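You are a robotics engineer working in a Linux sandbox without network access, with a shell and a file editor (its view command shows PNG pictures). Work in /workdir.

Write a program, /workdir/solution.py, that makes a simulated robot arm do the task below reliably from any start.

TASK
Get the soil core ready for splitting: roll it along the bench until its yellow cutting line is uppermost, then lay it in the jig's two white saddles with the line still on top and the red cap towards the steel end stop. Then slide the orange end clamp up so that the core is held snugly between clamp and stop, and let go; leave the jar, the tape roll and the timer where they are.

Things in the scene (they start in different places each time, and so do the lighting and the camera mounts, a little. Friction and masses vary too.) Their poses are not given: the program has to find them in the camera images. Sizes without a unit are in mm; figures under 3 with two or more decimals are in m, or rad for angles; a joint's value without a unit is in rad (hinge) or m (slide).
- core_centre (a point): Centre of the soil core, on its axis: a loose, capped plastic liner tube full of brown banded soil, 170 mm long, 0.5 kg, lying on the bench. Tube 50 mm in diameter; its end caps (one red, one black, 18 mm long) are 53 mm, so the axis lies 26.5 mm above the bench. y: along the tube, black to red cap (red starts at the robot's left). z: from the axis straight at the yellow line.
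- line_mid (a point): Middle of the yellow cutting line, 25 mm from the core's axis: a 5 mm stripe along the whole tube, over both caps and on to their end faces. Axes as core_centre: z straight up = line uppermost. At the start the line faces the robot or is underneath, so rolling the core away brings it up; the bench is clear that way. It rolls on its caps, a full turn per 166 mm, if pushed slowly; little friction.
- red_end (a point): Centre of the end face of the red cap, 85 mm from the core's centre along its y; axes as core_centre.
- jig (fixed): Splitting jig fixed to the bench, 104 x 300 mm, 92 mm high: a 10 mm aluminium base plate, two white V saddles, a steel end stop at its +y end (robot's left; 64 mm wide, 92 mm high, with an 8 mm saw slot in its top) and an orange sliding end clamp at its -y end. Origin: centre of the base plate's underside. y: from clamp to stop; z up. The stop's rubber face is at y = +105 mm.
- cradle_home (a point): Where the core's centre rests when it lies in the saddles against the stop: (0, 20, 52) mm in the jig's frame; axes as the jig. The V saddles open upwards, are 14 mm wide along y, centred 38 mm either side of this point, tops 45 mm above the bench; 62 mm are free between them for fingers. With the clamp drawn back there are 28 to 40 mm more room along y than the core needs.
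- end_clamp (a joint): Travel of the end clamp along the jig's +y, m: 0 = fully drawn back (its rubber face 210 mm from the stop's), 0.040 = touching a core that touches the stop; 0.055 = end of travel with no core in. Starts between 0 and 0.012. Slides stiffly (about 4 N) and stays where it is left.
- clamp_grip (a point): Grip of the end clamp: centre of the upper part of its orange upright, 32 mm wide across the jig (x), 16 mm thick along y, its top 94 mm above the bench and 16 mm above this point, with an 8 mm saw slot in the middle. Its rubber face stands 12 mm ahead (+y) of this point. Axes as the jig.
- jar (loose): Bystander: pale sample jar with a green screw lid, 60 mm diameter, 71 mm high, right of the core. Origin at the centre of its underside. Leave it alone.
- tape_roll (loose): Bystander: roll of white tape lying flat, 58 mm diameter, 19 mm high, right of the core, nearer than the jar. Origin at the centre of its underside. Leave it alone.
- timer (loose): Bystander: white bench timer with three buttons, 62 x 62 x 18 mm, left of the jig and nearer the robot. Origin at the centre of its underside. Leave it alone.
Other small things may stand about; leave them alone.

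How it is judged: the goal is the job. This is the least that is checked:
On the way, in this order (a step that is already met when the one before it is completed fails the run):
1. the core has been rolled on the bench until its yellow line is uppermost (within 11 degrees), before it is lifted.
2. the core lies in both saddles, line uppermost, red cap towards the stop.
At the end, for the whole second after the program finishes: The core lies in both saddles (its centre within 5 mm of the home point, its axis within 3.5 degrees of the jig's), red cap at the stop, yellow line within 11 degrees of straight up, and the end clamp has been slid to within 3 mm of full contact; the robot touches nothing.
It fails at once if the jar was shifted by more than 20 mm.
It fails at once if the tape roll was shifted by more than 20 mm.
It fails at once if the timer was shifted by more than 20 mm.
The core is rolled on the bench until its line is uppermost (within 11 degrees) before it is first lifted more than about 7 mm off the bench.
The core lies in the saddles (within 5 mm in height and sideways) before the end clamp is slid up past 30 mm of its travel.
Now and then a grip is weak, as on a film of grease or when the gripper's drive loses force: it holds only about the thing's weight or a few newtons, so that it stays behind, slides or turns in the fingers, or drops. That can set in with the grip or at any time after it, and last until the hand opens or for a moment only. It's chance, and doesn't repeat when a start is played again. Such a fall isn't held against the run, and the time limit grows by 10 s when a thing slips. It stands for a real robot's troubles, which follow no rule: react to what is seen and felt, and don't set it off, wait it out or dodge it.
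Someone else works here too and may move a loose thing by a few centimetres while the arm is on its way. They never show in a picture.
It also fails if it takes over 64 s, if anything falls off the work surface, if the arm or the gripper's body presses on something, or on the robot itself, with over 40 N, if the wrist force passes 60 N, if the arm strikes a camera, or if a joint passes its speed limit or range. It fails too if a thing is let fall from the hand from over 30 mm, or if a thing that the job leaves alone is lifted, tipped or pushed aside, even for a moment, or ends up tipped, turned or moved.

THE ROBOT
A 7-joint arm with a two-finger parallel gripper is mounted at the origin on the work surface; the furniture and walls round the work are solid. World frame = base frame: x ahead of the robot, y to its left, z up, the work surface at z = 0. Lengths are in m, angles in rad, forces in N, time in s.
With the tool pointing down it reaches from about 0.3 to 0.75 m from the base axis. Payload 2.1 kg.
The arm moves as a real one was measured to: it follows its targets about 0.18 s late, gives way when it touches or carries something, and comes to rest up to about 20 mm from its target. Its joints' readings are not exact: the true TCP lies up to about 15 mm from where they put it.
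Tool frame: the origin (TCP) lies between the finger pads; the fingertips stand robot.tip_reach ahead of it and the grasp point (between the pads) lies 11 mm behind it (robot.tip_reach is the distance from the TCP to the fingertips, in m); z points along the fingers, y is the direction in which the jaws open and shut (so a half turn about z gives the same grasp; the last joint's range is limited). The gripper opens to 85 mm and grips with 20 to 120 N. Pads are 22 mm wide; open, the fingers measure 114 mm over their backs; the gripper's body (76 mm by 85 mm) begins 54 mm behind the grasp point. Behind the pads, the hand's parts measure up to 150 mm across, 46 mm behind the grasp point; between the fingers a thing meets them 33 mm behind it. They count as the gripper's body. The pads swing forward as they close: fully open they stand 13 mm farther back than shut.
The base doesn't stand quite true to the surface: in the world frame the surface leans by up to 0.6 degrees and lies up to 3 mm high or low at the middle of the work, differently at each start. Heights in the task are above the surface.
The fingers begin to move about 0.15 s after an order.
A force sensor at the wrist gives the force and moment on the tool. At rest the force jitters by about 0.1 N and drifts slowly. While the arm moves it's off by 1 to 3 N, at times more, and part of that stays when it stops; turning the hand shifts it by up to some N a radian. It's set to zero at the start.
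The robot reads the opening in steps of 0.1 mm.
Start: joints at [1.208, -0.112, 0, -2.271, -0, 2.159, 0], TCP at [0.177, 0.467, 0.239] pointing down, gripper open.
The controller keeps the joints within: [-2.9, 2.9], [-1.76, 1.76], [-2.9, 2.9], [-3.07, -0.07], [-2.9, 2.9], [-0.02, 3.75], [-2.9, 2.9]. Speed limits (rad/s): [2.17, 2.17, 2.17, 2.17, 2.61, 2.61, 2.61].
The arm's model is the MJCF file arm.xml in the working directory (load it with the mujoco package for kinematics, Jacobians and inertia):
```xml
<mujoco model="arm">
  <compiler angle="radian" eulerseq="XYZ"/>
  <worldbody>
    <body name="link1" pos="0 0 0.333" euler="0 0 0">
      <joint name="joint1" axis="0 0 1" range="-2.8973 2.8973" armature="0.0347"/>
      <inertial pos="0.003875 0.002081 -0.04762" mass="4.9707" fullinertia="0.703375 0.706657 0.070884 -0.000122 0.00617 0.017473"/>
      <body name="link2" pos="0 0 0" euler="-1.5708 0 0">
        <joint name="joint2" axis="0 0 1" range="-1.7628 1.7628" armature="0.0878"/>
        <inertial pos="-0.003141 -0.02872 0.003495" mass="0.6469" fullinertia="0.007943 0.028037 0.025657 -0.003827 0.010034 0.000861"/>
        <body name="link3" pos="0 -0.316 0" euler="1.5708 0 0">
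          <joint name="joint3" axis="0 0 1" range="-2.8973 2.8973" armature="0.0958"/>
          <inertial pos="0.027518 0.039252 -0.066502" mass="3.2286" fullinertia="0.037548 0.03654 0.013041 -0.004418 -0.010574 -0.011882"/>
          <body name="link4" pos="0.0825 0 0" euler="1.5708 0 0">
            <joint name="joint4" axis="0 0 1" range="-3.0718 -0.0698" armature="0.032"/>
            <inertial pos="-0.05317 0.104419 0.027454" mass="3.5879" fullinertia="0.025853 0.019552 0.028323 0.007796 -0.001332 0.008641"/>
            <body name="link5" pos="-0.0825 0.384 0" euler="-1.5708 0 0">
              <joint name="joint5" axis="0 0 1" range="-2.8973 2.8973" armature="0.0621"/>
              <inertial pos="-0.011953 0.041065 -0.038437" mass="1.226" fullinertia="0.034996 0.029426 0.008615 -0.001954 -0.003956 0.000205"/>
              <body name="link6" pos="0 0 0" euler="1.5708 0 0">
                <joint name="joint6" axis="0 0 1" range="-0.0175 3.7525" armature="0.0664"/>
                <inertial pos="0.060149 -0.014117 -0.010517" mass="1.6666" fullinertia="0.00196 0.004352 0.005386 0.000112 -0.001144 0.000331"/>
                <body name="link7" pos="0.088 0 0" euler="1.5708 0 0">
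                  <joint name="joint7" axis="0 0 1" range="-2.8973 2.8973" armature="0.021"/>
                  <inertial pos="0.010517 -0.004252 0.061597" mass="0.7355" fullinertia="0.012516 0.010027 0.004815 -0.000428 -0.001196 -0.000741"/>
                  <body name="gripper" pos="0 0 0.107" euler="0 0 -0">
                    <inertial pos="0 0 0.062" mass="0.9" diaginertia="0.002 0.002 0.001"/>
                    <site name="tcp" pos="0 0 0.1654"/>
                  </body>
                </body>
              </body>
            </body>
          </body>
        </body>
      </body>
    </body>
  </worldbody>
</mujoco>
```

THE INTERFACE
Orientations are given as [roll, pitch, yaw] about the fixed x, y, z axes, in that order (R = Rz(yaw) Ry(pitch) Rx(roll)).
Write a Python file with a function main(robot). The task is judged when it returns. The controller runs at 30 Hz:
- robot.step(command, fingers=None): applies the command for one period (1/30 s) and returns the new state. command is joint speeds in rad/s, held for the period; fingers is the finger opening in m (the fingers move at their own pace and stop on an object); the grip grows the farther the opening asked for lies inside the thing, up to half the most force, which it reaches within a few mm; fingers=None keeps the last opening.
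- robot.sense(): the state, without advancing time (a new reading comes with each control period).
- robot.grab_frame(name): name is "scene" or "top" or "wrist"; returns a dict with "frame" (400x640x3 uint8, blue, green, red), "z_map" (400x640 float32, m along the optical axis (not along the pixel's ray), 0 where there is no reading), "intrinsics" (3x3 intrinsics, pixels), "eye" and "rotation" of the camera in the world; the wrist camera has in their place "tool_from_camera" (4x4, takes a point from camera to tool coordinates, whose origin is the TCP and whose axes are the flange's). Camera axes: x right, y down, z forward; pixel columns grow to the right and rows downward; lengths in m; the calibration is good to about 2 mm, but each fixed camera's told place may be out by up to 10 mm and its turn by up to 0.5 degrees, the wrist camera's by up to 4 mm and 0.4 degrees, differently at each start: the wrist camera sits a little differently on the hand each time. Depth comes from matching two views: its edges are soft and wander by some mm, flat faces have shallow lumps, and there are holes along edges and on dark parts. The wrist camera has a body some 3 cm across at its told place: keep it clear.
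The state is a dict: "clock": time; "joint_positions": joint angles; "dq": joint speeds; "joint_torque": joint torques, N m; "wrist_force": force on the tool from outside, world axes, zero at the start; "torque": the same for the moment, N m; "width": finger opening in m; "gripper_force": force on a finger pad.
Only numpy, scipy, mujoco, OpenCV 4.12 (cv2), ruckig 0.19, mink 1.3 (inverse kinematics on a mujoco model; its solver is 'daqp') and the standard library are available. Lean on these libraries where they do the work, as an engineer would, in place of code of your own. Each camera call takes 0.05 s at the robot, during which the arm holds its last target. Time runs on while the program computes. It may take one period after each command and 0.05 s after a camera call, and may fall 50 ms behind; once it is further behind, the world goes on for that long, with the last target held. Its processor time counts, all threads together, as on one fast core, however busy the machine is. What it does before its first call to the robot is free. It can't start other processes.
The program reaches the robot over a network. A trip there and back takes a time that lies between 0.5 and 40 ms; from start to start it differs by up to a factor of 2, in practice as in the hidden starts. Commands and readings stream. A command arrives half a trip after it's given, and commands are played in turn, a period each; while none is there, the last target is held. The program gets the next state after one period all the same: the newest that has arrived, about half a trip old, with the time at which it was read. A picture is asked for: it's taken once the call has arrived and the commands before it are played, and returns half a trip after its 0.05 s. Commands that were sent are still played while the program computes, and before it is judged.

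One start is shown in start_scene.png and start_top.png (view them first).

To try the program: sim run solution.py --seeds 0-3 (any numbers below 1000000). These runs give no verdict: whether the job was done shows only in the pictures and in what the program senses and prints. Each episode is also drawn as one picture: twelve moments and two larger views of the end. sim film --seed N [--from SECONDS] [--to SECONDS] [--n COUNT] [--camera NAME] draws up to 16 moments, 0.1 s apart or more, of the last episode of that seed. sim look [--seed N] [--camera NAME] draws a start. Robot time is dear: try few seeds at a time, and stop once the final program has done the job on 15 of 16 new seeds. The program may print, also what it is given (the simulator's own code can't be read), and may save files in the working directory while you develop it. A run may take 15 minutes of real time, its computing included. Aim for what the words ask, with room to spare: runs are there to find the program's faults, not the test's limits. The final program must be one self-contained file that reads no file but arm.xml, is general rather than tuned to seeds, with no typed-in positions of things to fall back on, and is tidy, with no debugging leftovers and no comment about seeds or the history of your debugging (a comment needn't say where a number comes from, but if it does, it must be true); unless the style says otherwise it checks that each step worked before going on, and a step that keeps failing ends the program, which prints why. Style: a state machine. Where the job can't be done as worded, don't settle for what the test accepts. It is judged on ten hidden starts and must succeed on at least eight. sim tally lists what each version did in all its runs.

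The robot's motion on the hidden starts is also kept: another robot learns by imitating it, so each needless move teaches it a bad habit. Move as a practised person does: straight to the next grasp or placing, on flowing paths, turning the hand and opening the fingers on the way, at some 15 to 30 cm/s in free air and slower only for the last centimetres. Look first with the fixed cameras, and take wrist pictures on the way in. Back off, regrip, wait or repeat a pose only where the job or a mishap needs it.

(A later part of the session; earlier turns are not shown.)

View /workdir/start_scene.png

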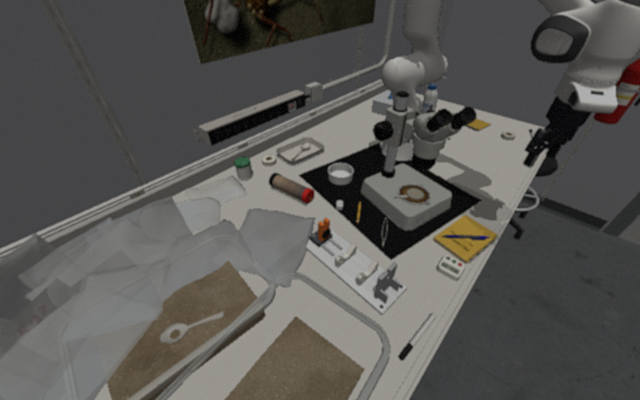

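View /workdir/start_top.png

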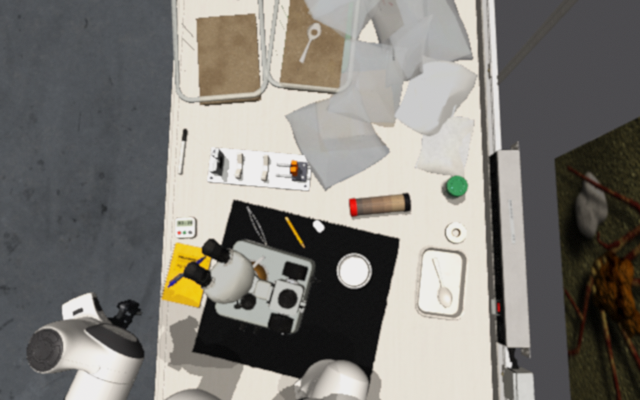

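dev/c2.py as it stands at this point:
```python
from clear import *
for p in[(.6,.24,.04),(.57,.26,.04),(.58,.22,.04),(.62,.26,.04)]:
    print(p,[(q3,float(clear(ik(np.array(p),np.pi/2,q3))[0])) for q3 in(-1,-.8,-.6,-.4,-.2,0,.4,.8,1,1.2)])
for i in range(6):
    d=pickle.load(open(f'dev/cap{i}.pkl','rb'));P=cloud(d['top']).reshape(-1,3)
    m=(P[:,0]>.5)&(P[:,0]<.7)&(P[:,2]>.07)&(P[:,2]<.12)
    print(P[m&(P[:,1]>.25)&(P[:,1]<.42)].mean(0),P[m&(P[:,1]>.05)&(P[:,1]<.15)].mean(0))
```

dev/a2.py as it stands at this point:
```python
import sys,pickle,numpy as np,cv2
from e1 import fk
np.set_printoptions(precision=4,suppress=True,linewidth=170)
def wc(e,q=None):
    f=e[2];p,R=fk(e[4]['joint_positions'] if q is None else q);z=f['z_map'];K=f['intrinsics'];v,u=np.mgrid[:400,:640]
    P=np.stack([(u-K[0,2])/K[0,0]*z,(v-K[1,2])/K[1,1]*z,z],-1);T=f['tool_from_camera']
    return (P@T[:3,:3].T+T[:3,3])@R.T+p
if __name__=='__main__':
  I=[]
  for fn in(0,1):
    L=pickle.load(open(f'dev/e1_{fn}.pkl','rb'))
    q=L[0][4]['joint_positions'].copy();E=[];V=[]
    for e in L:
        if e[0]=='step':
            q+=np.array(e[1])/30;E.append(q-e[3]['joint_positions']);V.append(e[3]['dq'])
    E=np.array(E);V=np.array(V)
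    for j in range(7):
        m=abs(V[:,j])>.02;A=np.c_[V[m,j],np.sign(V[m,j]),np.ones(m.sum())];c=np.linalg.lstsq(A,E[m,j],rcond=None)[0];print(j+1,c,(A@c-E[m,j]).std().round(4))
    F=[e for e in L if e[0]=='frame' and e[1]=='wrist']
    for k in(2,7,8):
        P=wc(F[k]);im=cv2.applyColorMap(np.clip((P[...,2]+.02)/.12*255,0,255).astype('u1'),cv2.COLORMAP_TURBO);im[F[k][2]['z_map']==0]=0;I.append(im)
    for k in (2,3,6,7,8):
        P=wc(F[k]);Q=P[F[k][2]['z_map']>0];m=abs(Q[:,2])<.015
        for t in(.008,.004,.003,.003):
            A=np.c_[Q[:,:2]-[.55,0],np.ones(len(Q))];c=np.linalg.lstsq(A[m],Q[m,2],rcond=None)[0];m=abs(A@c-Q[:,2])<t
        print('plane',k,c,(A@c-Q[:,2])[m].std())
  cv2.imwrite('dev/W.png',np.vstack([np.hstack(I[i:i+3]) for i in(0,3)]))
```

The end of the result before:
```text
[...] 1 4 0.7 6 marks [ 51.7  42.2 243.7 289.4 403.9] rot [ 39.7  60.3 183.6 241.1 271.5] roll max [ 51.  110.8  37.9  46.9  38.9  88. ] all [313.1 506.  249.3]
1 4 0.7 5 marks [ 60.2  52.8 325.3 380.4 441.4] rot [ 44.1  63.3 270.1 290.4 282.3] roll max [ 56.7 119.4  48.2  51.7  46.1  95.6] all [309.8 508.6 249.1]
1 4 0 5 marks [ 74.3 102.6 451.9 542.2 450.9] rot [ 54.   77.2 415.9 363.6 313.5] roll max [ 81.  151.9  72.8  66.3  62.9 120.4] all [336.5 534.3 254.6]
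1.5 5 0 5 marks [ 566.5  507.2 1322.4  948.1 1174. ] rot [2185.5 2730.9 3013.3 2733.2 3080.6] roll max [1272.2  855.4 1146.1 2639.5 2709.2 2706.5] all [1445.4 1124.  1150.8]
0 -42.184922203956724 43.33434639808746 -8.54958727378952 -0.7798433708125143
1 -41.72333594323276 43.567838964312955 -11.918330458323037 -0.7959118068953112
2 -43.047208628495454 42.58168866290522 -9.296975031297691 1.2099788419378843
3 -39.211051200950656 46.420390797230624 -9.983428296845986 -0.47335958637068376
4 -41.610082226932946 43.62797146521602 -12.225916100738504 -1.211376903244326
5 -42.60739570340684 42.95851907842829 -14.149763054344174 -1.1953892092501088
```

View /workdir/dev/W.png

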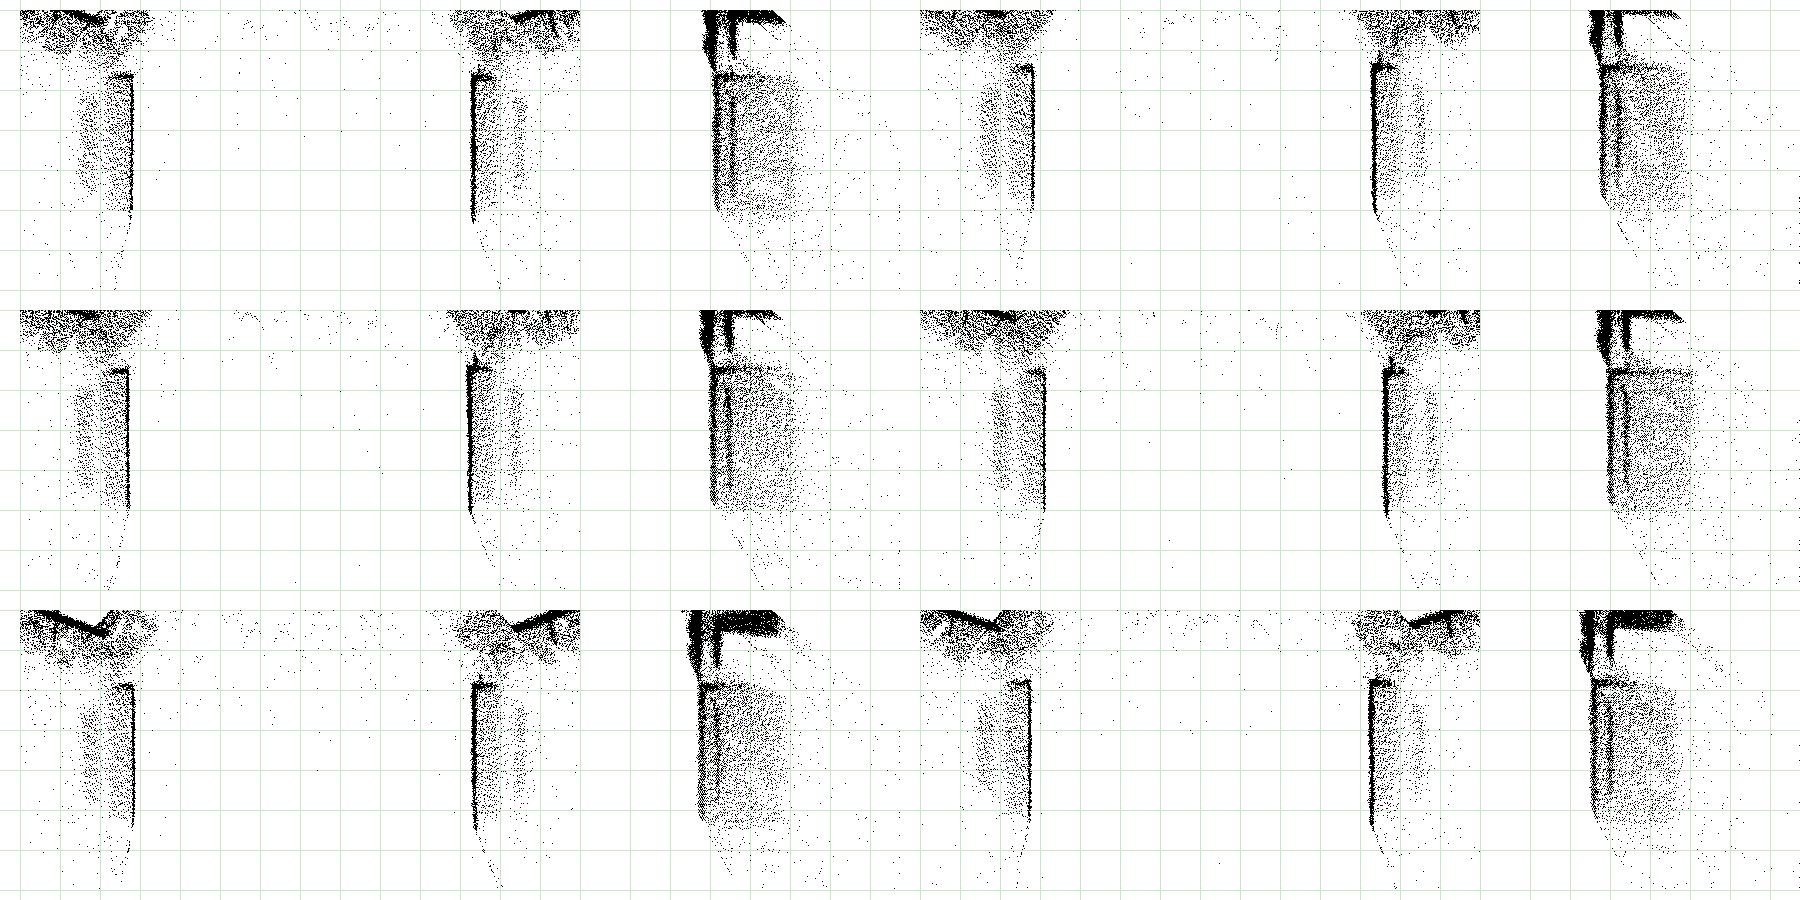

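```bash
cd /workdir; python - <<'E'
s=open('dev/a5.py').read()
s=s[:s.index('band=')]+'''
Kq=np.diag([68,51,86,43,60,43,17.]);Dq=np.diag([6,9,7.6,7.6,4.6,3,1.5]);Kx=np.diag([390]*3+[29]*3);Dx=np.diag([31]*3+[2.9]*3)
fr=np.array([.76,1.36,.76,1.15,1.45,1.2,.5]);J=np.zeros((6,7))
for kp,ki,fd,ff,fm,lag in[(0,2.5,0,0,0,6),(0,2,1,0,0,4),(0,2,1,.7,0,4),(0,2,1,.7,0,3),(0,2,1,.7,1,3),(0,2,1,1,1,3),(0,3,1,.7,1,3),(0.3,3,1,.7,1,3),(0,3,1,0,1,3),(0,3,1,0,1,4)]:
    S=Sur(q0);st=S.sense();I=np.zeros(7);t=q0.copy();vp=np.zeros(7);E=[];vm=0
    for k,q in enumerate(Q):
        if k==r1+8:S.F=np.array([0,0,-4.9])
        e=Q[max(k-lag,0)]-st['joint_positions'];I=np.clip(I+ki*e/30,-.06,.06)
        v=(q-Q[max(k-1,0)])*30;D.qpos[:]=q;mujoco.mj_forward(m,D);mujoco.mj_jacSite(m,D,J[:3],J[3:],0);M=np.zeros(7);mujoco.mj_mulM(m,D,M,(v-vp)*30);vp=v
        u=q+kp*e+I+np.linalg.solve(Kq+J.T@Kx@J,fd*(Dq+J.T@Dx@J)@v+ff*fr*np.tanh(v/.02)+fm*M);vm=max(vm,abs(u-t).max()*30);st=S.step((u-t)*30);t=u
        a,R=fk(st['joint_positions']);b,R2=fk(Q[max(k-lag+1,0)]);E.append(np.r_[a-b,Ro.from_matrix(R@R2.T).as_rotvec()]*1e3)
    E=np.array(E);print(kp,ki,fd,ff,fm,lag,'marks',np.linalg.norm(E[marks,:3],axis=1),'rot',np.linalg.norm(E[marks,3:],axis=1),'roll max',abs(E[r0:r1]).max(0),'all',abs(E[:,:3]).max(0),round(vm,2))
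'''
open('dev/a6.py','w').write(s)
E
python dev/a6.py
```

```text
0 2.5 0 0 0 6 marks [2.4 1.6 4.7 1.9 0.2] rot [3.2 1.7 6.8 1.2 2.1] roll max [ 1.6  1.   1.9  7.9 15.9  9.5] all [11.5 11.6 21.8] 0.91
0 2 1 0 0 4 marks [1.5 0.5 3.2 0.8 0.4] rot [ 2.5  0.9 16.3  0.4  0.3] roll max [ 1.4  0.8  2.3  9.4 12.9 10. ] all [10.9 10.3 18. ] 1.0
0 2 1 0.7 0 4 marks [1.1 0.3 1.  1.1 1.3] rot [1.8 2.8 5.8 2.3 0.4] roll max [1.5 1.2 2.8 3.4 7.8 5.5] all [10.9  9.6 12.7] 1.23
0 2 1 0.7 0 3 marks [2.4 1.1 9.1 0.5 1. ] rot [1.1 2.8 5.5 2.8 1.5] roll max [1.2 0.5 3.2 1.8 7.7 7.3] all [15.3 13.7 18.8] 1.25
0 2 1 0.7 1 3 marks [1.7 0.6 3.7 0.9 1. ] rot [0.8 2.3 6.7 3.  1. ] roll max [1.  0.8 1.1 3.5 6.2 6.9] all [ 7.5  6.  11.5] 1.14
0 2 1 1 1 3 marks [1.3 0.8 2.8 0.3 0.4] rot [0.6 2.6 0.9 1.4 1.3] roll max [0.7 0.6 1.2 1.5 2.5 4.2] all [6.1 4.3 9.5] 1.41
0 3 1 0.7 1 3 marks [0.8 0.7 3.6 0.8 0.3] rot [1.9 2.3 7.3 1.9 1.2] roll max [0.9 0.6 0.7 4.3 5.3 8.3] all [ 7.5  6.9 11.4] 1.16
0.3 3 1 0.7 1 3 marks [1.7 0.6 2.4 0.9 0.2] rot [1.5 2.2 6.2 1.8 0.9] roll max [0.9 0.7 1.4 2.5 5.6 6. ] all [ 7.1  5.7 10.5] 1.19
0 3 1 0 1 3 marks [0.8 0.4 5.7 0.7 1. ] rot [ 2.4  0.3 20.8  1.1  0.2] roll max [ 0.5  1.7  1.9  9.9 10.9  8.3] all [10.9 11.5 17. ] 0.96
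0 3 1 0 1 4 marks [1.9 0.6 4.7 0.6 0.4] rot [ 2.5  0.5 22.4  0.8  0.3] roll max [ 1.4  1.2  2.2  9.8 12.1  7.9] all [ 5.3  5.6 11.1] 0.97
```

```bash
cd /workdir; cat > solution.py <<'E'
"""Roll a soil core line-up, lay it in the splitting jig and close the end clamp.

The hand straddles the core, rolls it with the inside of one finger while the
wrist camera watches the yellow line, closes on it, lays it in the saddles and
pushes the clamp home with its fingertips.  `Job` is the state machine, `Arm`
moves the robot and `View` measures things in one picture.

Poses are 4x4 matrices in the world frame; units are m, rad, N and s.
"""
from collections import Counter, deque
from dataclasses import dataclass

import cv2
import mink
import mujoco
import numpy as np
from scipy.optimize import least_squares
from scipy.spatial.transform import Rotation

DT = 1 / 30
EXPOSURE_TO_RETURN = 0.05
UP = np.array([0.0, 0.0, 1.0])

# The core.
TUBE_RADIUS = 0.025
CAP_RADIUS = 0.0265
HALF_LENGTH = 0.085
CAP_LENGTH = 0.018
CORE_WEIGHT = 4.9

# The jig, in its own frame.
HOME = np.array([0.0, 0.020, 0.052])
SADDLE_Y = (-0.018, 0.058)
STOP_Y = 0.105
CLAMP_OPEN_Y = -0.117        # middle of the upright, drawn right back
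CLAMP_SHUT_Y = -0.077        # the same, touching a core that touches the stop
CLAMP_HALF_THICKNESS = 0.008
CLAMP_TOP = 0.094

# The hand.
PAD_HALF_WIDTH = 0.011
OPEN_PAD_TOP = -0.0445       # tool z of the pads' upper edge, fully open
GRASP_DEPTH = 0.012          # the core's axis lies this far behind the TCP
STRADDLE_OPENING = 0.074
ROLL_OPENING = 0.057
GRIP_OPENING = 0.036
RELEASE_OPENING = 0.068
PUSH_OPENING = 0.008

# Speeds.
TRAVEL = 0.27
NEAR = 0.16
ENTER = 0.08
ROLLING = 0.045
TOUCH = 0.025

LINE_AIM = np.radians(4)     # the line counts as rolled to the top
LINE_LIMIT = np.radians(8)   # beyond this the core is rolled again
MAX_VISITS = 5               # to any one state


class Failure(Exception):
    """The job cannot go on; the message says why."""


# ---------------------------------------------------------------- geometry

def unit(v):
    return v / np.linalg.norm(v)


def make_pose(position, rotation):
    pose = np.eye(4)
    pose[:3, :3], pose[:3, 3] = rotation, position
    return pose


def pose_along(position, y_axis, up):
    """The frame with this y axis whose z axis is as near to `up` as can be."""
    y = unit(y_axis)
    x = unit(np.cross(y, up))
    return make_pose(position, np.column_stack([x, y, np.cross(x, y)]))


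def to_world(pose, points):
    return np.asarray(points) @ pose[:3, :3].T + pose[:3, 3]


def to_local(pose, points):
    return (np.asarray(points) - pose[:3, 3]) @ pose[:3, :3]


def shifted(pose, x=0.0, y=0.0, z=0.0):
    """`pose` moved along its own axes."""
    return make_pose(to_world(pose, [x, y, z]), pose[:3, :3])


def at_height(pose, z):
    """`pose` moved vertically to world height z."""
    return make_pose([pose[0, 3], pose[1, 3], z], pose[:3, :3])


def distance(a, b):
    return np.linalg.norm(a[:3, 3] - b[:3, 3])


def thin(points, count):
    return points[::len(points) // count + 1]


def hand_at(frame):
    """Hand pose at a frame's origin: fingers down its z, jaws across its y."""
    return frame @ make_pose(np.zeros(3), [[0, 1, 0], [1, 0, 0], [0, 0, -1]])


def grasp_of(core_pose):
    return hand_at(shifted(core_pose, z=-GRASP_DEPTH))


# -------------------------------------------------------------- perception

@dataclass
class Core:
    pose: np.ndarray       # y from black to red cap, z upwards
    height: float          # of its centre above the bench
    slope: float           # of its axis against the bench
    line: float | None     # roll along +x that brings the line to the top; None if hidden

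    def line_within(self, limit):
        return self.line is not None and abs(self.line) < limit

    @property
    def on_bench(self):
        return abs(self.height - CAP_RADIUS) < 0.005 and abs(self.slope) < 0.06


def camera_points(shot, stride):
    """Pixel rays (z = 1) and depths of a picture, on a grid of this stride."""
    depth = shot["z_map"][::stride, ::stride]
    k = shot["intrinsics"]
    rows, cols = np.indices(depth.shape) * stride
    rays = np.dstack([(cols - k[0, 2]) / k[0, 0], (rows - k[1, 2]) / k[1, 1], np.ones(depth.shape)])
    return rays, depth


def wrist_mount_error(shot):
    """How far the wrist camera sees the open finger pads from their true place."""
    rays, depth = camera_points(shot, 1)
    near = (depth > 0) & (depth < 0.19)
    x, y, z = to_world(shot["tool_from_camera"], rays[near] * depth[near, None]).T
    pads = (np.abs(np.abs(y) - 0.044) < 0.009) & (np.abs(x) < 0.018)
    shafts = pads & (z > -0.035) & (z < -0.015)
    faces = shafts & (np.abs(x) < 0.006)
    if min(np.sum(faces & (y < 0)), np.sum(faces & (y > 0))) < 30:
        raise Failure("the wrist camera does not see both finger pads")
    left, right = np.median(y[faces & (y < 0)]), np.median(y[faces & (y > 0)])
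    dx = np.percentile(x[shafts], 10) + PAD_HALF_WIDTH
    behind_face = np.maximum(left - y, y - right)
    ledge = pads & (behind_face > 0.001) & (behind_face < 0.004) & (z < -0.038) & (z > -0.051)
    dz = np.median(z[ledge]) - OPEN_PAD_TOP if ledge.sum() > 30 else 0.0
    return np.clip([dx, (left + right) / 2, dz], -0.005, 0.005)


class View:
    """One picture as world points, with their colours and heights above the bench."""

    def __init__(self, shot, camera, stride=1, hand=None, opening=0.0):
        rays, depth = camera_points(shot, stride)
        self.eye = camera[:3, 3]
        self.rays = rays @ camera[:3, :3].T
        self.points = self.eye + self.rays * depth[..., None]
        self.valid = depth > 0
        if hand is not None:
            x, y, z = np.moveaxis(to_local(hand, self.points), -1, 0)
            between_pads = (np.abs(y) < opening / 2 - 0.004) & (z > -0.044)
            self.valid &= (x < -0.026) | (z > 0.012) | between_pads
        image = np.ascontiguousarray(shot["frame"][::stride, ::stride])
        hue, saturation, value = cv2.split(cv2.cvtColor(image, cv2.COLOR_BGR2HSV))
        vivid = (saturation > 130) & (value > 45)
        self.red = vivid & ((hue < 5) | (hue > 172))
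        self.orange = vivid & (hue >= 6) & (hue < 18)
        self.yellow = vivid & (hue >= 19) & (hue < 35)
        self.black = value < 50
        self._fit_bench()

    @classmethod
    def fixed(cls, shot):
        return cls(shot, make_pose(shot["eye"], Rotation.from_euler("xyz", shot["rotation"]).as_matrix()))

    def _fit_bench(self):
        points = self.points[::3, ::3][self.valid[::3, ::3]]
        reach = np.hypot(points[:, 0], points[:, 1])
        points = thin(points[(np.abs(points[:, 2]) < 0.03) & (reach < 0.85)], 2500)
        if len(points) < 100:
            raise Failure("the bench is not in view")
        basis = np.column_stack([points[:, :2], np.ones(len(points))])
        plane = np.array([0.0, 0.0, np.percentile(points[:, 2], 35)])
        for band in (0.007, 0.005, 0.004, 0.003, 0.002):
            inliers = np.abs(basis @ plane - points[:, 2]) < band
            plane = np.linalg.lstsq(basis[inliers], points[inliers, 2], rcond=None)[0]
        self.plane = plane
        self.normal = unit(np.r_[-plane[:2], 1.0])
        self.heights = self.height_of(self.points)

    def height_of(self, points):
        return points[..., 2] - points[..., :2] @ self.plane[:2] - self.plane[2]

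    def on_bench(self, point):
        return point - UP * self.height_of(point)

    def between(self, low, high):
        return self.valid & (self.heights > low) & (self.heights < high)

    def _largest_blob(self, mask):
        """Points of the largest patch in a mask, or None."""
        joined = cv2.dilate(mask.astype(np.uint8), np.ones((3, 3), np.uint8))
        _, labels = cv2.connectedComponents(joined)
        sizes = np.bincount(labels[mask], minlength=1)
        return self.points[mask & (labels == sizes.argmax())] if sizes.max() >= 15 else None

    def tall_corner(self, hand, beyond):
        """Largest x and y of whatever stands tall between the base and the point `beyond`."""
        x, y = self.points[..., 0], self.points[..., 1]
        reach = np.hypot(x, y)
        mask = (self.between(0.15, 0.42) & (reach > 0.2) & (reach < np.hypot(*beyond[:2]))
                & (y > 0) & (np.arctan2(y, x) < np.arctan2(hand[1, 3], hand[0, 3]) - 0.3))
        mask = cv2.erode(mask.astype(np.uint8), np.ones((3, 3), np.uint8)) > 0
        return self.points[mask][:, :2].max(axis=0) if mask.any() else None

    def find_core(self):
        """The core, from its red cap and the direction in which a tube leaves it; or None."""
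        reach = np.hypot(self.points[..., 0], self.points[..., 1])
        raised = self.between(0.02, 0.16) & (reach < 0.8)
        cap = self._largest_blob(self.red & raised)
        if cap is None:
            return None
        anchor = np.median(cap, axis=0)
        anchor += 0.8 * CAP_RADIUS * unit(anchor - self.eye)
        points = self.points[raised] - anchor
        points = thin(points[np.linalg.norm(points, axis=1) < 0.165], 400)
        yaw, pitch = np.meshgrid(np.radians(np.arange(0, 360, 4)), np.radians(np.arange(-32, 33, 8)))
        axes = np.stack([np.cos(yaw) * np.cos(pitch), np.sin(yaw) * np.cos(pitch), np.sin(pitch)], -1)
        axes = axes.reshape(-1, 3)
        along = axes @ points.T
        radius = np.sqrt(np.maximum(np.sum(points ** 2, axis=1) - along ** 2, 0))
        votes = (along < 0) * np.clip(1 - np.abs(radius - TUBE_RADIUS) / 0.01, 0, None)
        axis = axes[votes.sum(axis=1).argmax()]
        return self.fit_core(pose_along(anchor - axis * (HALF_LENGTH - CAP_LENGTH / 2), axis, UP))

    def fit_core(self, guess):
        """The core, by fitting a cylinder near the pose `guess`; or None."""
        local = to_local(guess, self.points)
        near = (self.valid & (self.heights > 0.015) & (np.abs(local[..., 1]) < HALF_LENGTH + 0.03)
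                & (np.hypot(local[..., 0], local[..., 2]) < TUBE_RADIUS + 0.025))
        points, rays = self.points[near], unit_rows(self.rays[near])
        tube_end = HALF_LENGTH - CAP_LENGTH
        pose = guess
        for band in (0.015, 0.005, 0.003):
            x, y, z = to_local(pose, points).T
            radius = np.hypot(x, z)
            facing = -np.sum((rays @ pose[:3, :3]) * np.column_stack([x, 0 * y, z]), axis=1) / radius
            shell = (np.abs(radius - TUBE_RADIUS) < band) & (facing > 0.4)
            tube = shell & (np.abs(y) < tube_end - 0.004)
            if tube.sum() < 100:
                return None
            x, y, z = thin(np.column_stack([x, y, z])[tube], 500).T
            fit = least_squares(
                lambda p: np.hypot(x - p[0] - p[2] * y, z - p[1] - p[3] * y) - TUBE_RADIUS,
                np.zeros(4), loss="soft_l1", f_scale=0.001, x_scale=[1, 1, 20, 20], max_nfev=8)
            dx, dz, turn, tilt = fit.x
            pose = pose_along(to_world(pose, [dx, 0, dz]), pose[:3, :3] @ [turn, 1, tilt], self.normal)
            x, y, z = to_local(pose, points).T
            caps = (np.abs(np.hypot(x, z) - CAP_RADIUS) < max(band, 0.004)) & (facing > 0.4)
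            red, black = y[caps & self.red[near] & (y > 0)], y[caps & self.black[near] & (y < -0.035)]
            slides = []
            if len(red) > 15:
                slides.append(np.percentile(red, 5) - tube_end - 0.001)
            if len(black) > 15:
                slides.append(np.percentile(black, 95) + tube_end + 0.001)
            if slides:
                pose = shifted(pose, y=np.mean(slides))
        x, y, z = to_local(pose, points[tube]).T
        if not slides or np.ptp(y) < 0.04 or np.ptp(x) < 0.025 or np.std(fit.fun) > 0.002:
            return None
        return Core(pose, self.height_of(pose[:3, 3]), np.arcsin(pose[:3, 1] @ self.normal),
                    self._line_angle(pose))

    def _line_angle(self, pose):
        """Where the rays of the yellow pixels meet the tube, as an angle from its top."""
        eye, rays = to_local(pose, self.eye), self.rays[self.yellow] @ pose[:3, :3]
        a = rays[:, 0] ** 2 + rays[:, 2] ** 2
        b = rays[:, 0] * eye[0] + rays[:, 2] * eye[2]
        gap = b ** 2 - a * (eye[0] ** 2 + eye[2] ** 2 - (TUBE_RADIUS + 0.0005) ** 2)
        hits = eye + rays * ((-b - np.sqrt(np.abs(gap))) / a)[:, None]
        hits = hits[(gap > 0) & (np.abs(hits[:, 1]) < HALF_LENGTH - CAP_LENGTH)]
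        if len(hits) < 20 or np.ptp(hits[:, 1]) < 0.025:
            return None
        angles = np.arctan2(-hits[:, 0], hits[:, 2])
        middle = np.median(angles)
        stripe = angles[np.abs(angles - middle) < 0.2]
        return stripe.mean() if len(stripe) else None

    def find_jig(self):
        """Rough pose of the jig, from the orange clamp and the stop in line with it; or None."""
        upright = self._largest_blob(self.orange & self.between(0.06, 0.11))
        if upright is None:
            return None
        clamp = self.on_bench(np.median(upright, axis=0))
        offset = self.points[..., :2] - clamp[:2]
        span = np.linalg.norm(offset, axis=-1)
        stop = self._largest_blob(self.between(0.065, 0.105) & (np.abs(span - 0.225) < 0.025)
                                  & (offset[..., 1] > 0.2))
        if stop is None:
            return None
        stop = self.on_bench(np.mean(stop, axis=0))
        return shifted(pose_along(stop, stop - clamp, self.normal), y=-STOP_Y - 0.008)

    def fit_jig(self, guess):
        """Pose of the empty jig, by fitting its saddles, stop and clamp near `guess`; or None."""
        origin = self.on_bench(guess[:3, 3])
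        guess = pose_along(origin, self.on_bench(origin + guess[:3, 1]) - origin, self.normal)
        clamp = self.find_clamp(guess)
        local = to_local(guess, self.points[self.between(0.02, 0.085)])
        local = local[(np.abs(local[:, 0]) < 0.06) & (local[:, 1] > -0.05) & (local[:, 1] < 0.135)]
        if clamp is None or len(local) < 300:
            return None
        local, clamp = thin(local, 900), to_local(guess, clamp)

        def correction(p):
            return make_pose([p[0], p[1], 0], Rotation.from_rotvec([0, 0, p[2]]).as_matrix())

        def misfit(p):
            x, y, z = to_local(correction(p), local).T
            x = np.abs(x)
            vee = np.minimum(z - 0.024, (z - HOME[2] - x) / np.sqrt(2) + TUBE_RADIUS)
            side = np.minimum(np.abs(y - SADDLE_Y[0]), np.abs(y - SADDLE_Y[1])) - 0.007
            saddles = np.maximum.reduce([vee, side, x - 0.036, z - 0.046])
            stop = np.maximum(np.abs(y - STOP_Y - 0.008) - 0.006, x - 0.032)
            return np.r_[np.minimum(saddles, stop), np.full(60, to_local(correction(p), clamp)[0])]

        p = np.zeros(3)
        for scale in (0.005, 0.001):
            fit = least_squares(misfit, p, loss="soft_l1", f_scale=scale, x_scale=[1, 1, 10], max_nfev=8)
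            p = fit.x
        return guess @ correction(p) if np.median(np.abs(fit.fun)) < 0.002 else None

    def find_clamp(self, jig):
        """Middle of the top of the clamp's upright, or None."""
        top = to_local(jig, self.points[self.orange & self.between(CLAMP_TOP - 0.004, CLAMP_TOP + 0.006)])
        top = top[(np.abs(top[:, 0]) < 0.05) & (np.abs(top[:, 1] + 0.1) < 0.06)]
        if len(top) < 20:
            return None
        return to_world(jig, np.percentile(top, [4, 96], axis=0).mean(axis=0))


def unit_rows(vectors):
    return vectors / np.linalg.norm(vectors, axis=-1, keepdims=True)


# ------------------------------------------------------------------ motion

class Arm:
    """Moves the hand along smoothed straight lines.

    A lead point runs from waypoint to waypoint; the reference is its moving
    average, so that corners are rounded and successive moves flow together.
    """

    # The servo's stiffness, damping and friction, fitted to recorded motion.
    JOINT_STIFFNESS = np.diag([68, 51, 86, 43, 60, 43, 17])
    JOINT_DAMPING = np.diag([6, 9, 7.6, 7.6, 4.6, 3, 1.5])
    TOOL_STIFFNESS = np.diag([390] * 3 + [29] * 3)
    TOOL_DAMPING = np.diag([31] * 3 + [2.9] * 3)
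    FRICTION = 0.85 * np.array([0.76, 1.36, 0.76, 1.15, 1.45, 1.2, 0.5])
    DELAY = 0.085
    TRIM_GAIN = 2.0
    MAX_JOINT_SPEED = 1.6
    TURN_SPEED = 1.0
    ELBOW = -0.35            # joint 3: this swing lifts the forearm clear of the microscope
    WINDOW = np.hanning(16)[1:-1] / np.hanning(16).sum()

    def __init__(self, robot):
        self.robot = robot
        self.state = robot.sense()
        self.q_ref = np.array(self.state["joint_positions"])
        self.q_sent = self.q_ref.copy()
        self.dq_ref = np.zeros(7)
        self.trim = np.zeros(7)
        self.elbow = self.q_ref[2]
        self.opening = None
        self.mount_error = np.zeros(3)
        self.forces = deque([self.state["wrist_force"]], maxlen=3)
        self.references = deque([(self.state["clock"], self.q_ref)], maxlen=8)
        self.solver = mink.Configuration(MODEL, self.q_ref)
        self.probe = mink.Configuration(MODEL, self.q_ref)
        self.hand_task = mink.FrameTask("tcp", "site", position_cost=1, orientation_cost=1)
        self.elbow_task = mink.PostureTask(MODEL, cost=[0, 0, 0.1, 0, 0, 0, 0])
        self.limits = [mink.ConfigurationLimit(MODEL, min_distance_from_limits=0.1)]
        self.halt()

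    @staticmethod
    def _flatten(pose):
        """Position and roll, pitch, yaw, with zero roll for a hand pointing down."""
        return np.r_[pose[:3, 3], Rotation.from_matrix(pose[:3, :3] * [1, -1, -1]).as_euler("xyz")]

    @staticmethod
    def _unflatten(vector):
        return make_pose(vector[:3], Rotation.from_euler("xyz", vector[3:]).as_matrix() * [1, -1, -1])

    def _hand_pose(self, q):
        self.probe.update(np.array(q))
        return self.probe.get_transform_frame_to_world("tcp", "site").as_matrix()

    @property
    def pose(self):
        return self._hand_pose(self.state["joint_positions"])

    @property
    def aim(self):
        return self._unflatten(self.lead)

    @property
    def force(self):
        return np.mean(self.forces, axis=0)

    @property
    def clock(self):
        return self.state["clock"]

    def halt(self):
        """Drop the rest of the move and stay where the hand is."""
        self.lead = self._flatten(self.pose)
        self.trail = deque([self.lead] * len(self.WINDOW), maxlen=len(self.WINDOW))
        self.halted = True

    def tick(self):
        """Follow the reference for one control period."""
        self.trail.append(self.lead)
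        self.elbow += np.clip(1.5 * (self.ELBOW - self.elbow), -0.25, 0.25) * DT
        self.hand_task.set_target(mink.SE3.from_matrix(self._unflatten(self.WINDOW @ np.array(self.trail))))
        self.elbow_task.set_target(np.full(7, self.elbow))
        for _ in range(2):
            speed = mink.solve_ik(self.solver, [self.hand_task, self.elbow_task], DT, "daqp",
                                  damping=1e-6, limits=self.limits)
            self.solver.integrate_inplace(speed, DT)
        q = self.solver.q
        dq = np.zeros(7) if self.halted else (q - self.q_ref) / DT
        ddq = np.zeros(7) if self.halted else (dq - self.dq_ref) / DT
        self.q_ref, self.dq_ref, self.halted = q, dq, False

        times, past = zip(*self.references)
        due = [np.interp(self.clock - self.DELAY + DT, times, joint) for joint in np.transpose(past)]
        error = due - np.asarray(self.state["joint_positions"])
        self.trim = np.clip(self.trim + self.TRIM_GAIN * error * DT, -0.12, 0.12)

        jacobian = self.solver.get_frame_jacobian("tcp", "site")
        stiffness = self.JOINT_STIFFNESS + jacobian.T @ self.TOOL_STIFFNESS @ jacobian
        damping = self.JOINT_DAMPING + jacobian.T @ self.TOOL_DAMPING @ jacobian
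        torque = self.solver.get_inertia_matrix() @ ddq + damping @ dq + self.FRICTION * np.tanh(dq / 0.025)
        command = (q + self.trim + np.linalg.solve(stiffness, torque) - self.q_sent) / DT
        command /= max(1.0, np.abs(command).max() / self.MAX_JOINT_SPEED)
        self.q_sent += command * DT
        self.state = self.robot.step(command, fingers=self.opening)
        self.references.append((self.clock + DT, q))
        self.forces.append(self.state["wrist_force"])

    def advance(self, goal, speed):
        """Move the lead point towards `goal` for one period; True once it is there."""
        rest = self._flatten(goal) - self.lead
        time_left = max(np.linalg.norm(rest[:3]) / speed, np.abs(rest[3:]).max() / self.TURN_SPEED)
        self.lead = self.lead + rest * DT / max(time_left, DT)
        self.tick()
        return time_left <= DT

    def go(self, goal, speed, until=lambda: False):
        """Lead the hand to `goal` without stopping there; True if `until` cut the move short."""
        while not until():
            if self.advance(goal, speed):
                return False
        return True

    def wait(self, seconds, until=lambda: False):
        end = self.clock + seconds
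        while not until():
            if self.clock >= end:
                return False
            self.tick()
        return True

    def arrived(self, tolerance):
        return distance(self.pose, self.aim) < tolerance

    def look(self):
        """A wrist picture, placed by the joint readings at the moment of exposure."""
        before = self.robot.sense()
        shot = self.robot.grab_frame("wrist")
        after = self.robot.sense()
        elapsed = max(after["clock"] - before["clock"], EXPOSURE_TO_RETURN)
        share = 1 - EXPOSURE_TO_RETURN / elapsed
        hand = self._hand_pose((1 - share) * np.asarray(before["joint_positions"])
                               + share * np.asarray(after["joint_positions"]))
        self.state = after
        self.references.append((self.clock + DT, self.q_ref))
        camera = shifted(hand, *-self.mount_error) @ shot["tool_from_camera"]
        return View(shot, camera, 2, hand, after["width"]), hand


MODEL = mujoco.MjModel.from_xml_path("arm.xml")


# ----------------------------------------------------------- state machine

class Job:
    """Each state does one step, checks it, and returns the next state."""

    def __init__(self, robot):
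        self.robot = robot
        self.arm = Arm(robot)
        self.jig = None          # pose of the jig
        self.clamp_y = None      # place of the clamp's upright along the jig
        self.core = None         # the core as last seen
        self.lane = None         # the core's pose where the bench is clear for rolling
        self.in_hand = None      # the core's pose in the tool frame
        self.corner = None       # outer corner of the tall clutter near the base

    def run(self):
        visits = Counter()
        state = self.survey
        while state is not None:
            visits[state.__name__] += 1
            if visits[state.__name__] > MAX_VISITS:
                raise Failure(f"step '{state.__name__}' was tried {MAX_VISITS} times without success")
            self.say(state.__name__)
            state = state()

    def say(self, text):
        print(f"{self.arm.clock:5.1f} s  {text}")

    def retry(self, reason, state):
        self.say(f"  {reason}")
        return state

    # -- checks

    def empty(self):
        return self.arm.state["width"] < 2 * TUBE_RADIUS - 0.006

    def in_lane(self, core):
        x, y, _ = to_local(self.lane, core.pose[:3, 3])
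        return (core.on_bench and -0.04 < x < 0.13 and abs(y) < 0.05
                and core.pose[:3, 1] @ self.lane[:3, 1] > np.cos(0.5))

    def in_saddles(self, core):
        x, y, z = to_local(self.jig, core.pose[:3, 3]) - HOME
        return (abs(x) < 0.007 and -0.04 < y < 0.008 and abs(core.height - HOME[2]) < 0.004
                and core.pose[:3, 1] @ self.jig[:3, 1] > np.cos(0.06))

    def see_held_core(self):
        """Measure the core in the fingers; returns how far it has slid since last time, or None."""
        view, hand = self.arm.look()
        core = view.fit_core(hand @ self.in_hand)
        if core is None:
            return None
        before, self.in_hand, self.core = self.in_hand, np.linalg.inv(hand) @ core.pose, core
        return distance(before, self.in_hand)

    def carrying_height(self):
        """TCP height at which a held core clears the clamp and the stop."""
        return self.jig[2, 3] + CLAMP_TOP + CAP_RADIUS + 0.012

    # -- states

    def survey(self):
        """Find the core and the jig from above, and calibrate the wrist camera on the fingers."""
        top = View.fixed(self.robot.grab_frame("top"))
        self.core, self.jig = top.find_core(), top.find_jig()
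        if self.core is None or self.jig is None:
            return self.retry(f"the {'core' if self.core is None else 'jig'} is not in view", self.survey)
        self.corner = top.tall_corner(self.arm.pose, self.jig[:3, 3])
        self.arm.mount_error = wrist_mount_error(self.robot.grab_frame("wrist"))
        self.arm.state = self.robot.sense()
        return self.pass_jig

    def pass_jig(self):
        """Head for the core round the tall clutter, measuring the jig in passing."""
        arm = self.arm
        over_jig = hand_at(shifted(self.jig, y=0.04, z=0.18))
        arm.opening = STRADDLE_OPENING
        if self.corner is not None:
            arm.go(make_pose([*(self.corner + [0.11, 0.15]), arm.pose[2, 3]], over_jig[:3, :3]), TRAVEL)
            self.corner = None
        arm.go(over_jig, TRAVEL)
        arm.go(shifted(over_jig, x=-0.09), 0.2, until=lambda: to_local(self.jig, arm.pose[:3, 3])[1] < 0.035)
        view, _ = arm.look()
        arm.advance(shifted(over_jig, x=-0.12), 0.2)
        jig = view.fit_jig(self.jig)
        if jig is None:
            return self.retry("the jig could not be measured", self.pass_jig)
        self.jig = jig
        self.clamp_y = to_local(jig, view.find_clamp(jig))[1]
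        return self.approach

    def approach(self):
        """Come in over the core, correcting the aim from wrist pictures."""
        arm = self.arm
        arm.opening = STRADDLE_OPENING
        grasp = grasp_of(self.core.pose)
        arm.go(at_height(grasp, grasp[2, 3] + 0.12), TRAVEL)
        core = arm.look()[0].find_core()
        if core is None:
            return self.retry("the core is not where it was", self.search)
        self.core = core
        return self.straddle

    def straddle(self):
        """Lower the open fingers on either side of the core."""
        arm = self.arm
        arm.opening = STRADDLE_OPENING
        expected = self.core.pose
        arm.go(shifted(grasp_of(expected), z=-0.06), NEAR)
        view, _ = arm.look()
        core = view.find_core() or view.fit_core(expected)
        if core is None:
            return self.retry("the core is not under the hand", self.search)
        self.core = core
        if distance(core.pose, expected) > 0.008:
            return self.retry("the core has moved", self.straddle)
        if self.lane is None:
            self.lane = core.pose
        grasp = grasp_of(core.pose)
        rest = arm.force

        def blocked():
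            return arm.force[2] - rest[2] > 9

        if not arm.go(grasp, ENTER, blocked):
            arm.wait(0.8, lambda: blocked() or arm.arrived(0.005))
        if blocked():
            arm.halt()
            return self.retry("a finger met something", self.search)
        return self.roll if self.in_lane(core) else self.grip

    def roll(self):
        """Push the core along the bench with one finger until the line is on top."""
        arm = self.arm
        core, start, next_look = self.core, arm.clock, arm.clock + 0.4
        opening = min(arm.opening, STRADDLE_OPENING)
        while True:
            # A hidden line is at least a quarter turn away.
            far_out = to_local(self.lane, self.core.pose[:3, 3])[0] > 0.07
            hidden_turn = -1.5 if far_out and core.line is None and self.core.line is None else 1.5
            travel = CAP_RADIUS * (hidden_turn if core.line is None else core.line)
            goal = grasp_of(shifted(core.pose, x=travel))
            if not -0.045 < to_local(self.lane, goal[:3, 3])[0] < 0.15:
                return self.retry("there is no room to roll further", self.grip)
            opening = max(ROLL_OPENING, opening - 0.02 * DT)
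            arm.opening = opening
            there = arm.advance(goal, ROLLING)
            if there and core.line_within(0.6) and opening == ROLL_OPENING and arm.arrived(0.002):
                self.core = core
                return self.grip
            if arm.clock > start + 7:
                return self.retry("the core does not roll", self.search)
            if arm.clock > next_look:
                view, hand = arm.look()
                core = view.fit_core(hand @ np.linalg.inv(grasp_of(np.eye(4))))
                if core is None:
                    return self.retry("the core has left the fingers", self.search)
                next_look = arm.clock + 0.35

    def grip(self):
        """Close on the core and see how it sits in the fingers."""
        arm = self.arm
        arm.opening = GRIP_OPENING
        arm.wait(1.0, lambda: arm.state["gripper_force"] > 25 or self.empty())
        self.in_hand = np.linalg.inv(grasp_of(np.eye(4)))
        if self.empty() or self.see_held_core() is None:
            return self.retry("the fingers missed the core", self.search)
        if not self.core.line_within(LINE_AIM) and self.in_lane(self.core):
            arm.opening = ROLL_OPENING
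            arm.wait(0.3)
            return self.retry("the line is not on top yet", self.roll)
        return self.lift

    def lift(self):
        """Raise the core and make sure that it comes along."""
        arm = self.arm
        start = arm.pose
        top = at_height(start, max(self.carrying_height(), start[2, 3] + 0.03))
        risen = lambda: arm.pose[2, 3] > start[2, 3] + 0.012
        if not arm.go(top, NEAR, risen):
            arm.wait(0.5, risen)
        slid = self.see_held_core()
        if slid is None or slid > 0.005 or self.empty():
            arm.halt()
            return self.retry("the core slips in the fingers", self.search)
        if arm.go(top, 0.22, self.empty):
            return self.retry("the core has dropped", self.search)
        return self.carry if self.core.line_within(LINE_LIMIT) else self.put_back

    def carry(self):
        """Take the core over the clamp to above the saddles."""
        arm = self.arm
        if arm.go(at_height(self.seat_pose(), self.carrying_height()), TRAVEL, self.empty):
            return self.retry("the core has dropped", self.search)
        arm.wait(0.6, lambda: arm.arrived(0.03))
        if self.see_held_core() is None or self.empty():
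            return self.retry("the core has dropped", self.search)
        if not self.core.line_within(LINE_LIMIT) or abs(self.core.slope) > 0.17:
            return self.retry("the core has turned in the fingers", self.put_back)
        return self.seat

    def seat_pose(self):
        """Hand pose that lays the held core in the saddles, a little short of the stop."""
        gap = min(0.012, (CLAMP_SHUT_Y - self.clamp_y) / 2)
        return self.hand_for(shifted(self.jig, HOME[0], HOME[1] - gap, HOME[2]))

    def hand_for(self, core_pose):
        """Hand pose that brings the held core to `core_pose`, tilting the hand only slightly."""
        level = grasp_of(core_pose)[:3, :3]
        axis = self.in_hand[:3, 1]
        turn = Rotation.from_rotvec([0, np.clip(axis[2], -0.08, 0.08), -axis[1]]).as_matrix()
        rotation = level @ turn
        return make_pose(core_pose[:3, 3] - rotation @ self.in_hand[:3, 3], rotation)

    def lower(self, goal):
        """Lower the held core until something bears its weight; True if that is near `goal`."""
        arm = self.arm
        rest = arm.force

        def bumped():
            return arm.force[2] - rest[2] > CORE_WEIGHT + 5

        if not arm.go(at_height(goal, goal[2, 3] + 0.012), 0.11, bumped):
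            arm.go(at_height(goal, goal[2, 3] - 0.012), TOUCH, lambda: bumped() or arm.pose[2, 3] < goal[2, 3] + 0.007)
            rest = arm.force

            def borne():
                return arm.force[2] - rest[2] > CORE_WEIGHT + 1

            if not arm.go(at_height(goal, goal[2, 3] - 0.012), TOUCH, borne):
                arm.wait(0.4, borne)
        arm.halt()
        return arm.pose[2, 3] - goal[2, 3] < 0.008

    def let_go(self):
        arm = self.arm
        arm.opening = RELEASE_OPENING
        arm.wait(0.8, lambda: arm.state["width"] > RELEASE_OPENING - 0.006)

    def seat(self):
        """Lay the core in the saddles and let go."""
        if not self.lower(self.seat_pose()) and not self.empty():
            self.arm.go(at_height(self.arm.pose, self.carrying_height()), NEAR)
            return self.retry("the core came down on something", self.carry)
        self.let_go()
        return self.reach_clamp

    def pusher(self, clamp_y):
        """Hand pose with the fingertips against the back of the clamp's upright."""
        back = clamp_y - CLAMP_HALF_THICKNESS - PAD_HALF_WIDTH
        return hand_at(shifted(self.jig, y=back, z=CLAMP_TOP - 0.010))

    def reach_clamp(self):
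        """Draw the open hand back past the clamp, checking the core on the way."""
        arm = self.arm
        behind = self.pusher(self.clamp_y - 0.014)
        arm.go(at_height(arm.aim, behind[2, 3]), NEAR)
        arm.go(behind, 0.2, lambda: to_local(self.jig, arm.pose[:3, 3])[1] < -0.02)
        view, _ = arm.look()
        arm.advance(behind, 0.2)
        core = view.fit_core(shifted(self.jig, HOME[0], HOME[1] - 0.012, HOME[2]))
        if core is None or not self.in_saddles(core) or not core.line_within(LINE_LIMIT):
            return self.retry("the core does not lie right in the saddles", self.search)
        self.core = core
        arm.go(behind, 0.2)
        arm.wait(0.8, lambda: arm.arrived(0.012))
        return self.push_clamp

    def push_clamp(self):
        """Push the clamp, and with it the core, until the stop resists."""
        arm = self.arm
        arm.opening = PUSH_OPENING
        arm.wait(1.0, lambda: arm.state["width"] < 0.035)
        rest = arm.force

        def snug():
            return (rest - arm.force) @ self.jig[:3, 1] > 17

        if not arm.go(self.pusher(CLAMP_SHUT_Y - 0.004), 0.06, snug):
            if not arm.go(self.pusher(CLAMP_SHUT_Y + 0.015), TOUCH, snug):
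                arm.wait(1.0, snug)
        self.pressed = snug()
        arm.halt()
        return self.inspect

    def inspect(self):
        """Lift the hand away and check core, line and clamp."""
        arm = self.arm
        arm.go(shifted(arm.aim, x=-0.02), ENTER)
        arm.go(shifted(arm.aim, x=0.0, z=-0.06), NEAR)
        arm.opening = RELEASE_OPENING
        arm.wait(1.0, lambda: arm.arrived(0.004))
        view, _ = arm.look()
        core, clamp = view.fit_core(shifted(self.jig, *HOME)), view.find_clamp(self.jig)
        if core is None or clamp is None:
            return self.retry("the core and the clamp are not both in view", self.inspect)
        self.clamp_y = to_local(self.jig, clamp)[1]
        if not self.in_saddles(core) or not core.line_within(np.radians(11)):
            raise Failure("the core has shifted in the jig while it was clamped")
        if not self.pressed or self.clamp_y < CLAMP_SHUT_Y - 0.006:
            arm.go(self.pusher(self.clamp_y - 0.014), NEAR)
            return self.retry("the clamp is not home", self.push_clamp)
        self.say(f"done: line {np.degrees(core.line):+.1f} deg from the top, "
                 f"clamp at {1000 * (self.clamp_y - CLAMP_OPEN_Y):.0f} mm")
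        return None

    def put_back(self):
        raise Failure("put back")

    def search(self):
        raise Failure("search")


def main(robot):
    job = Job(robot)
    try:
        job.run()
    except Failure as failure:
        job.say(f"stopped: {failure}")
E
cat > dev/t1.py <<'E'
import sys,pickle,time,numpy as np
sys.path.insert(0,'.')
from solution import *
np.set_printoptions(precision=4,suppress=True,linewidth=170)
def yaw(p): return round(np.degrees(np.arctan2(-p[0,1],p[1,1])),2)
def sc(c): return None if c is None else (c.pose[:3,3],yaw(c.pose),round(c.height,4),round(c.slope,3),None if c.line is None else round(np.degrees(c.line),1))
if __name__=='__main__':
  for i in range(6):
    d=pickle.load(open(f'dev/cap{i}.pkl','rb'));t=time.process_time();v=View.fixed(d['top']);c=v.find_core();j=v.find_jig();print(sc(c),j[:3,3],yaw(j),wrist_mount_error(d['wrist'])*1e3,v.tall_corner(make_pose([.177,.467,.2],np.eye(3)),j[:3,3]),time.process_time()-t)
    print('   scene',sc(View.fixed(d['scene']).find_core()))
  cfg=mink.Configuration(MODEL)
  for fn in(0,1):
    L=pickle.load(open(f'dev/e1_{fn}.pkl','rb'));v=View.fixed(L[0][2]);j=v.find_jig();print('top',sc(v.find_core()),j[:3,3],yaw(j))
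    for k,e in enumerate([e for e in L if e[0]=='frame' and e[1]=='wrist']):
        cfg.update(e[3]['joint_positions']);h=cfg.get_transform_frame_to_world('tcp','site').as_matrix();t=time.process_time()
        v=View(e[2],h@e[2]['tool_from_camera'],2,h,e[4]['width']);t1=time.process_time();c=v.find_core();t2=time.process_time();J=v.fit_jig(j)
        print(k,sc(c),None if J is None else (J[:3,3],yaw(J),to_local(J,v.find_clamp(J))),np.diff([t,t1,t2,time.process_time()]))
E
OMP_NUM_THREADS=1 OPENBLAS_NUM_THREADS=1 python dev/t1.py
```

```text
(array([ 0.4866, -0.1736,  0.0305]), np.float64(-16.32), np.float64(0.0257), np.float64(-0.01), None) [0.6172 0.2011 0.0089] -5.39 [2.3528 0.5818 1.153 ] [0.3844 0.3088] 0.07019966499999997
   scene (array([ 0.4735, -0.1692,  0.011 ]), np.float64(-15.06), np.float64(0.0257), np.float64(0.0), None)
(array([ 0.4685, -0.1876,  0.028 ]), np.float64(0.25), np.float64(0.0256), np.float64(-0.034), None) [0.5955 0.2061 0.0019] 5.48 [-1.0745  0.9194 -1.0156] [0.3745 0.3001] 0.04228201300000001
   scene (array([ 0.4731, -0.175 ,  0.0208]), np.float64(-3.52), np.float64(0.0261), np.float64(-0.01), None)
(array([ 0.5003, -0.1767,  0.0328]), np.float64(-16.67), np.float64(0.0256), np.float64(-0.009), np.float64(68.3)) [0.6261 0.2178 0.0091] -0.38 [ 1.6081 -0.2973 -0.4175] [0.3859 0.3091] 0.04830777900000005
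   scene (array([ 0.4865, -0.174 ,  0.0289]), np.float64(-16.56), np.float64(0.0263), np.float64(0.004), None)
(array([ 0.4849, -0.1268,  0.0215]), np.float64(8.25), np.float64(0.0247), np.float64(-0.011), None) [ 0.5912  0.2397 -0.0021] 0.79 [ 0.9101  3.6489 -0.0711] [0.3715 0.3191] 0.04213940400000005
   scene (array([ 0.496 , -0.1411,  0.0149]), np.float64(6.86), np.float64(0.0252), np.float64(0.003), None)
Traceback (most recent call last):
  File "/workdir/dev/t1.py", line 9, in <module>
    d=pickle.load(open(f'dev/cap{i}.pkl','rb'));t=time.process_time();v=View.fixed(d['top']);c=v.find_core();j=v.find_jig();print(sc(c),j[:3,3],yaw(j),wrist_mount_error(d['wrist'])*1e3,v.tall_corner(make_pose([.177,.467,.2],np.eye(3)),j[:3,3]),time.process_time()-t)
                                                                                                                                        ~^^^^^^
TypeError: 'NoneType' object is not subscriptable
```

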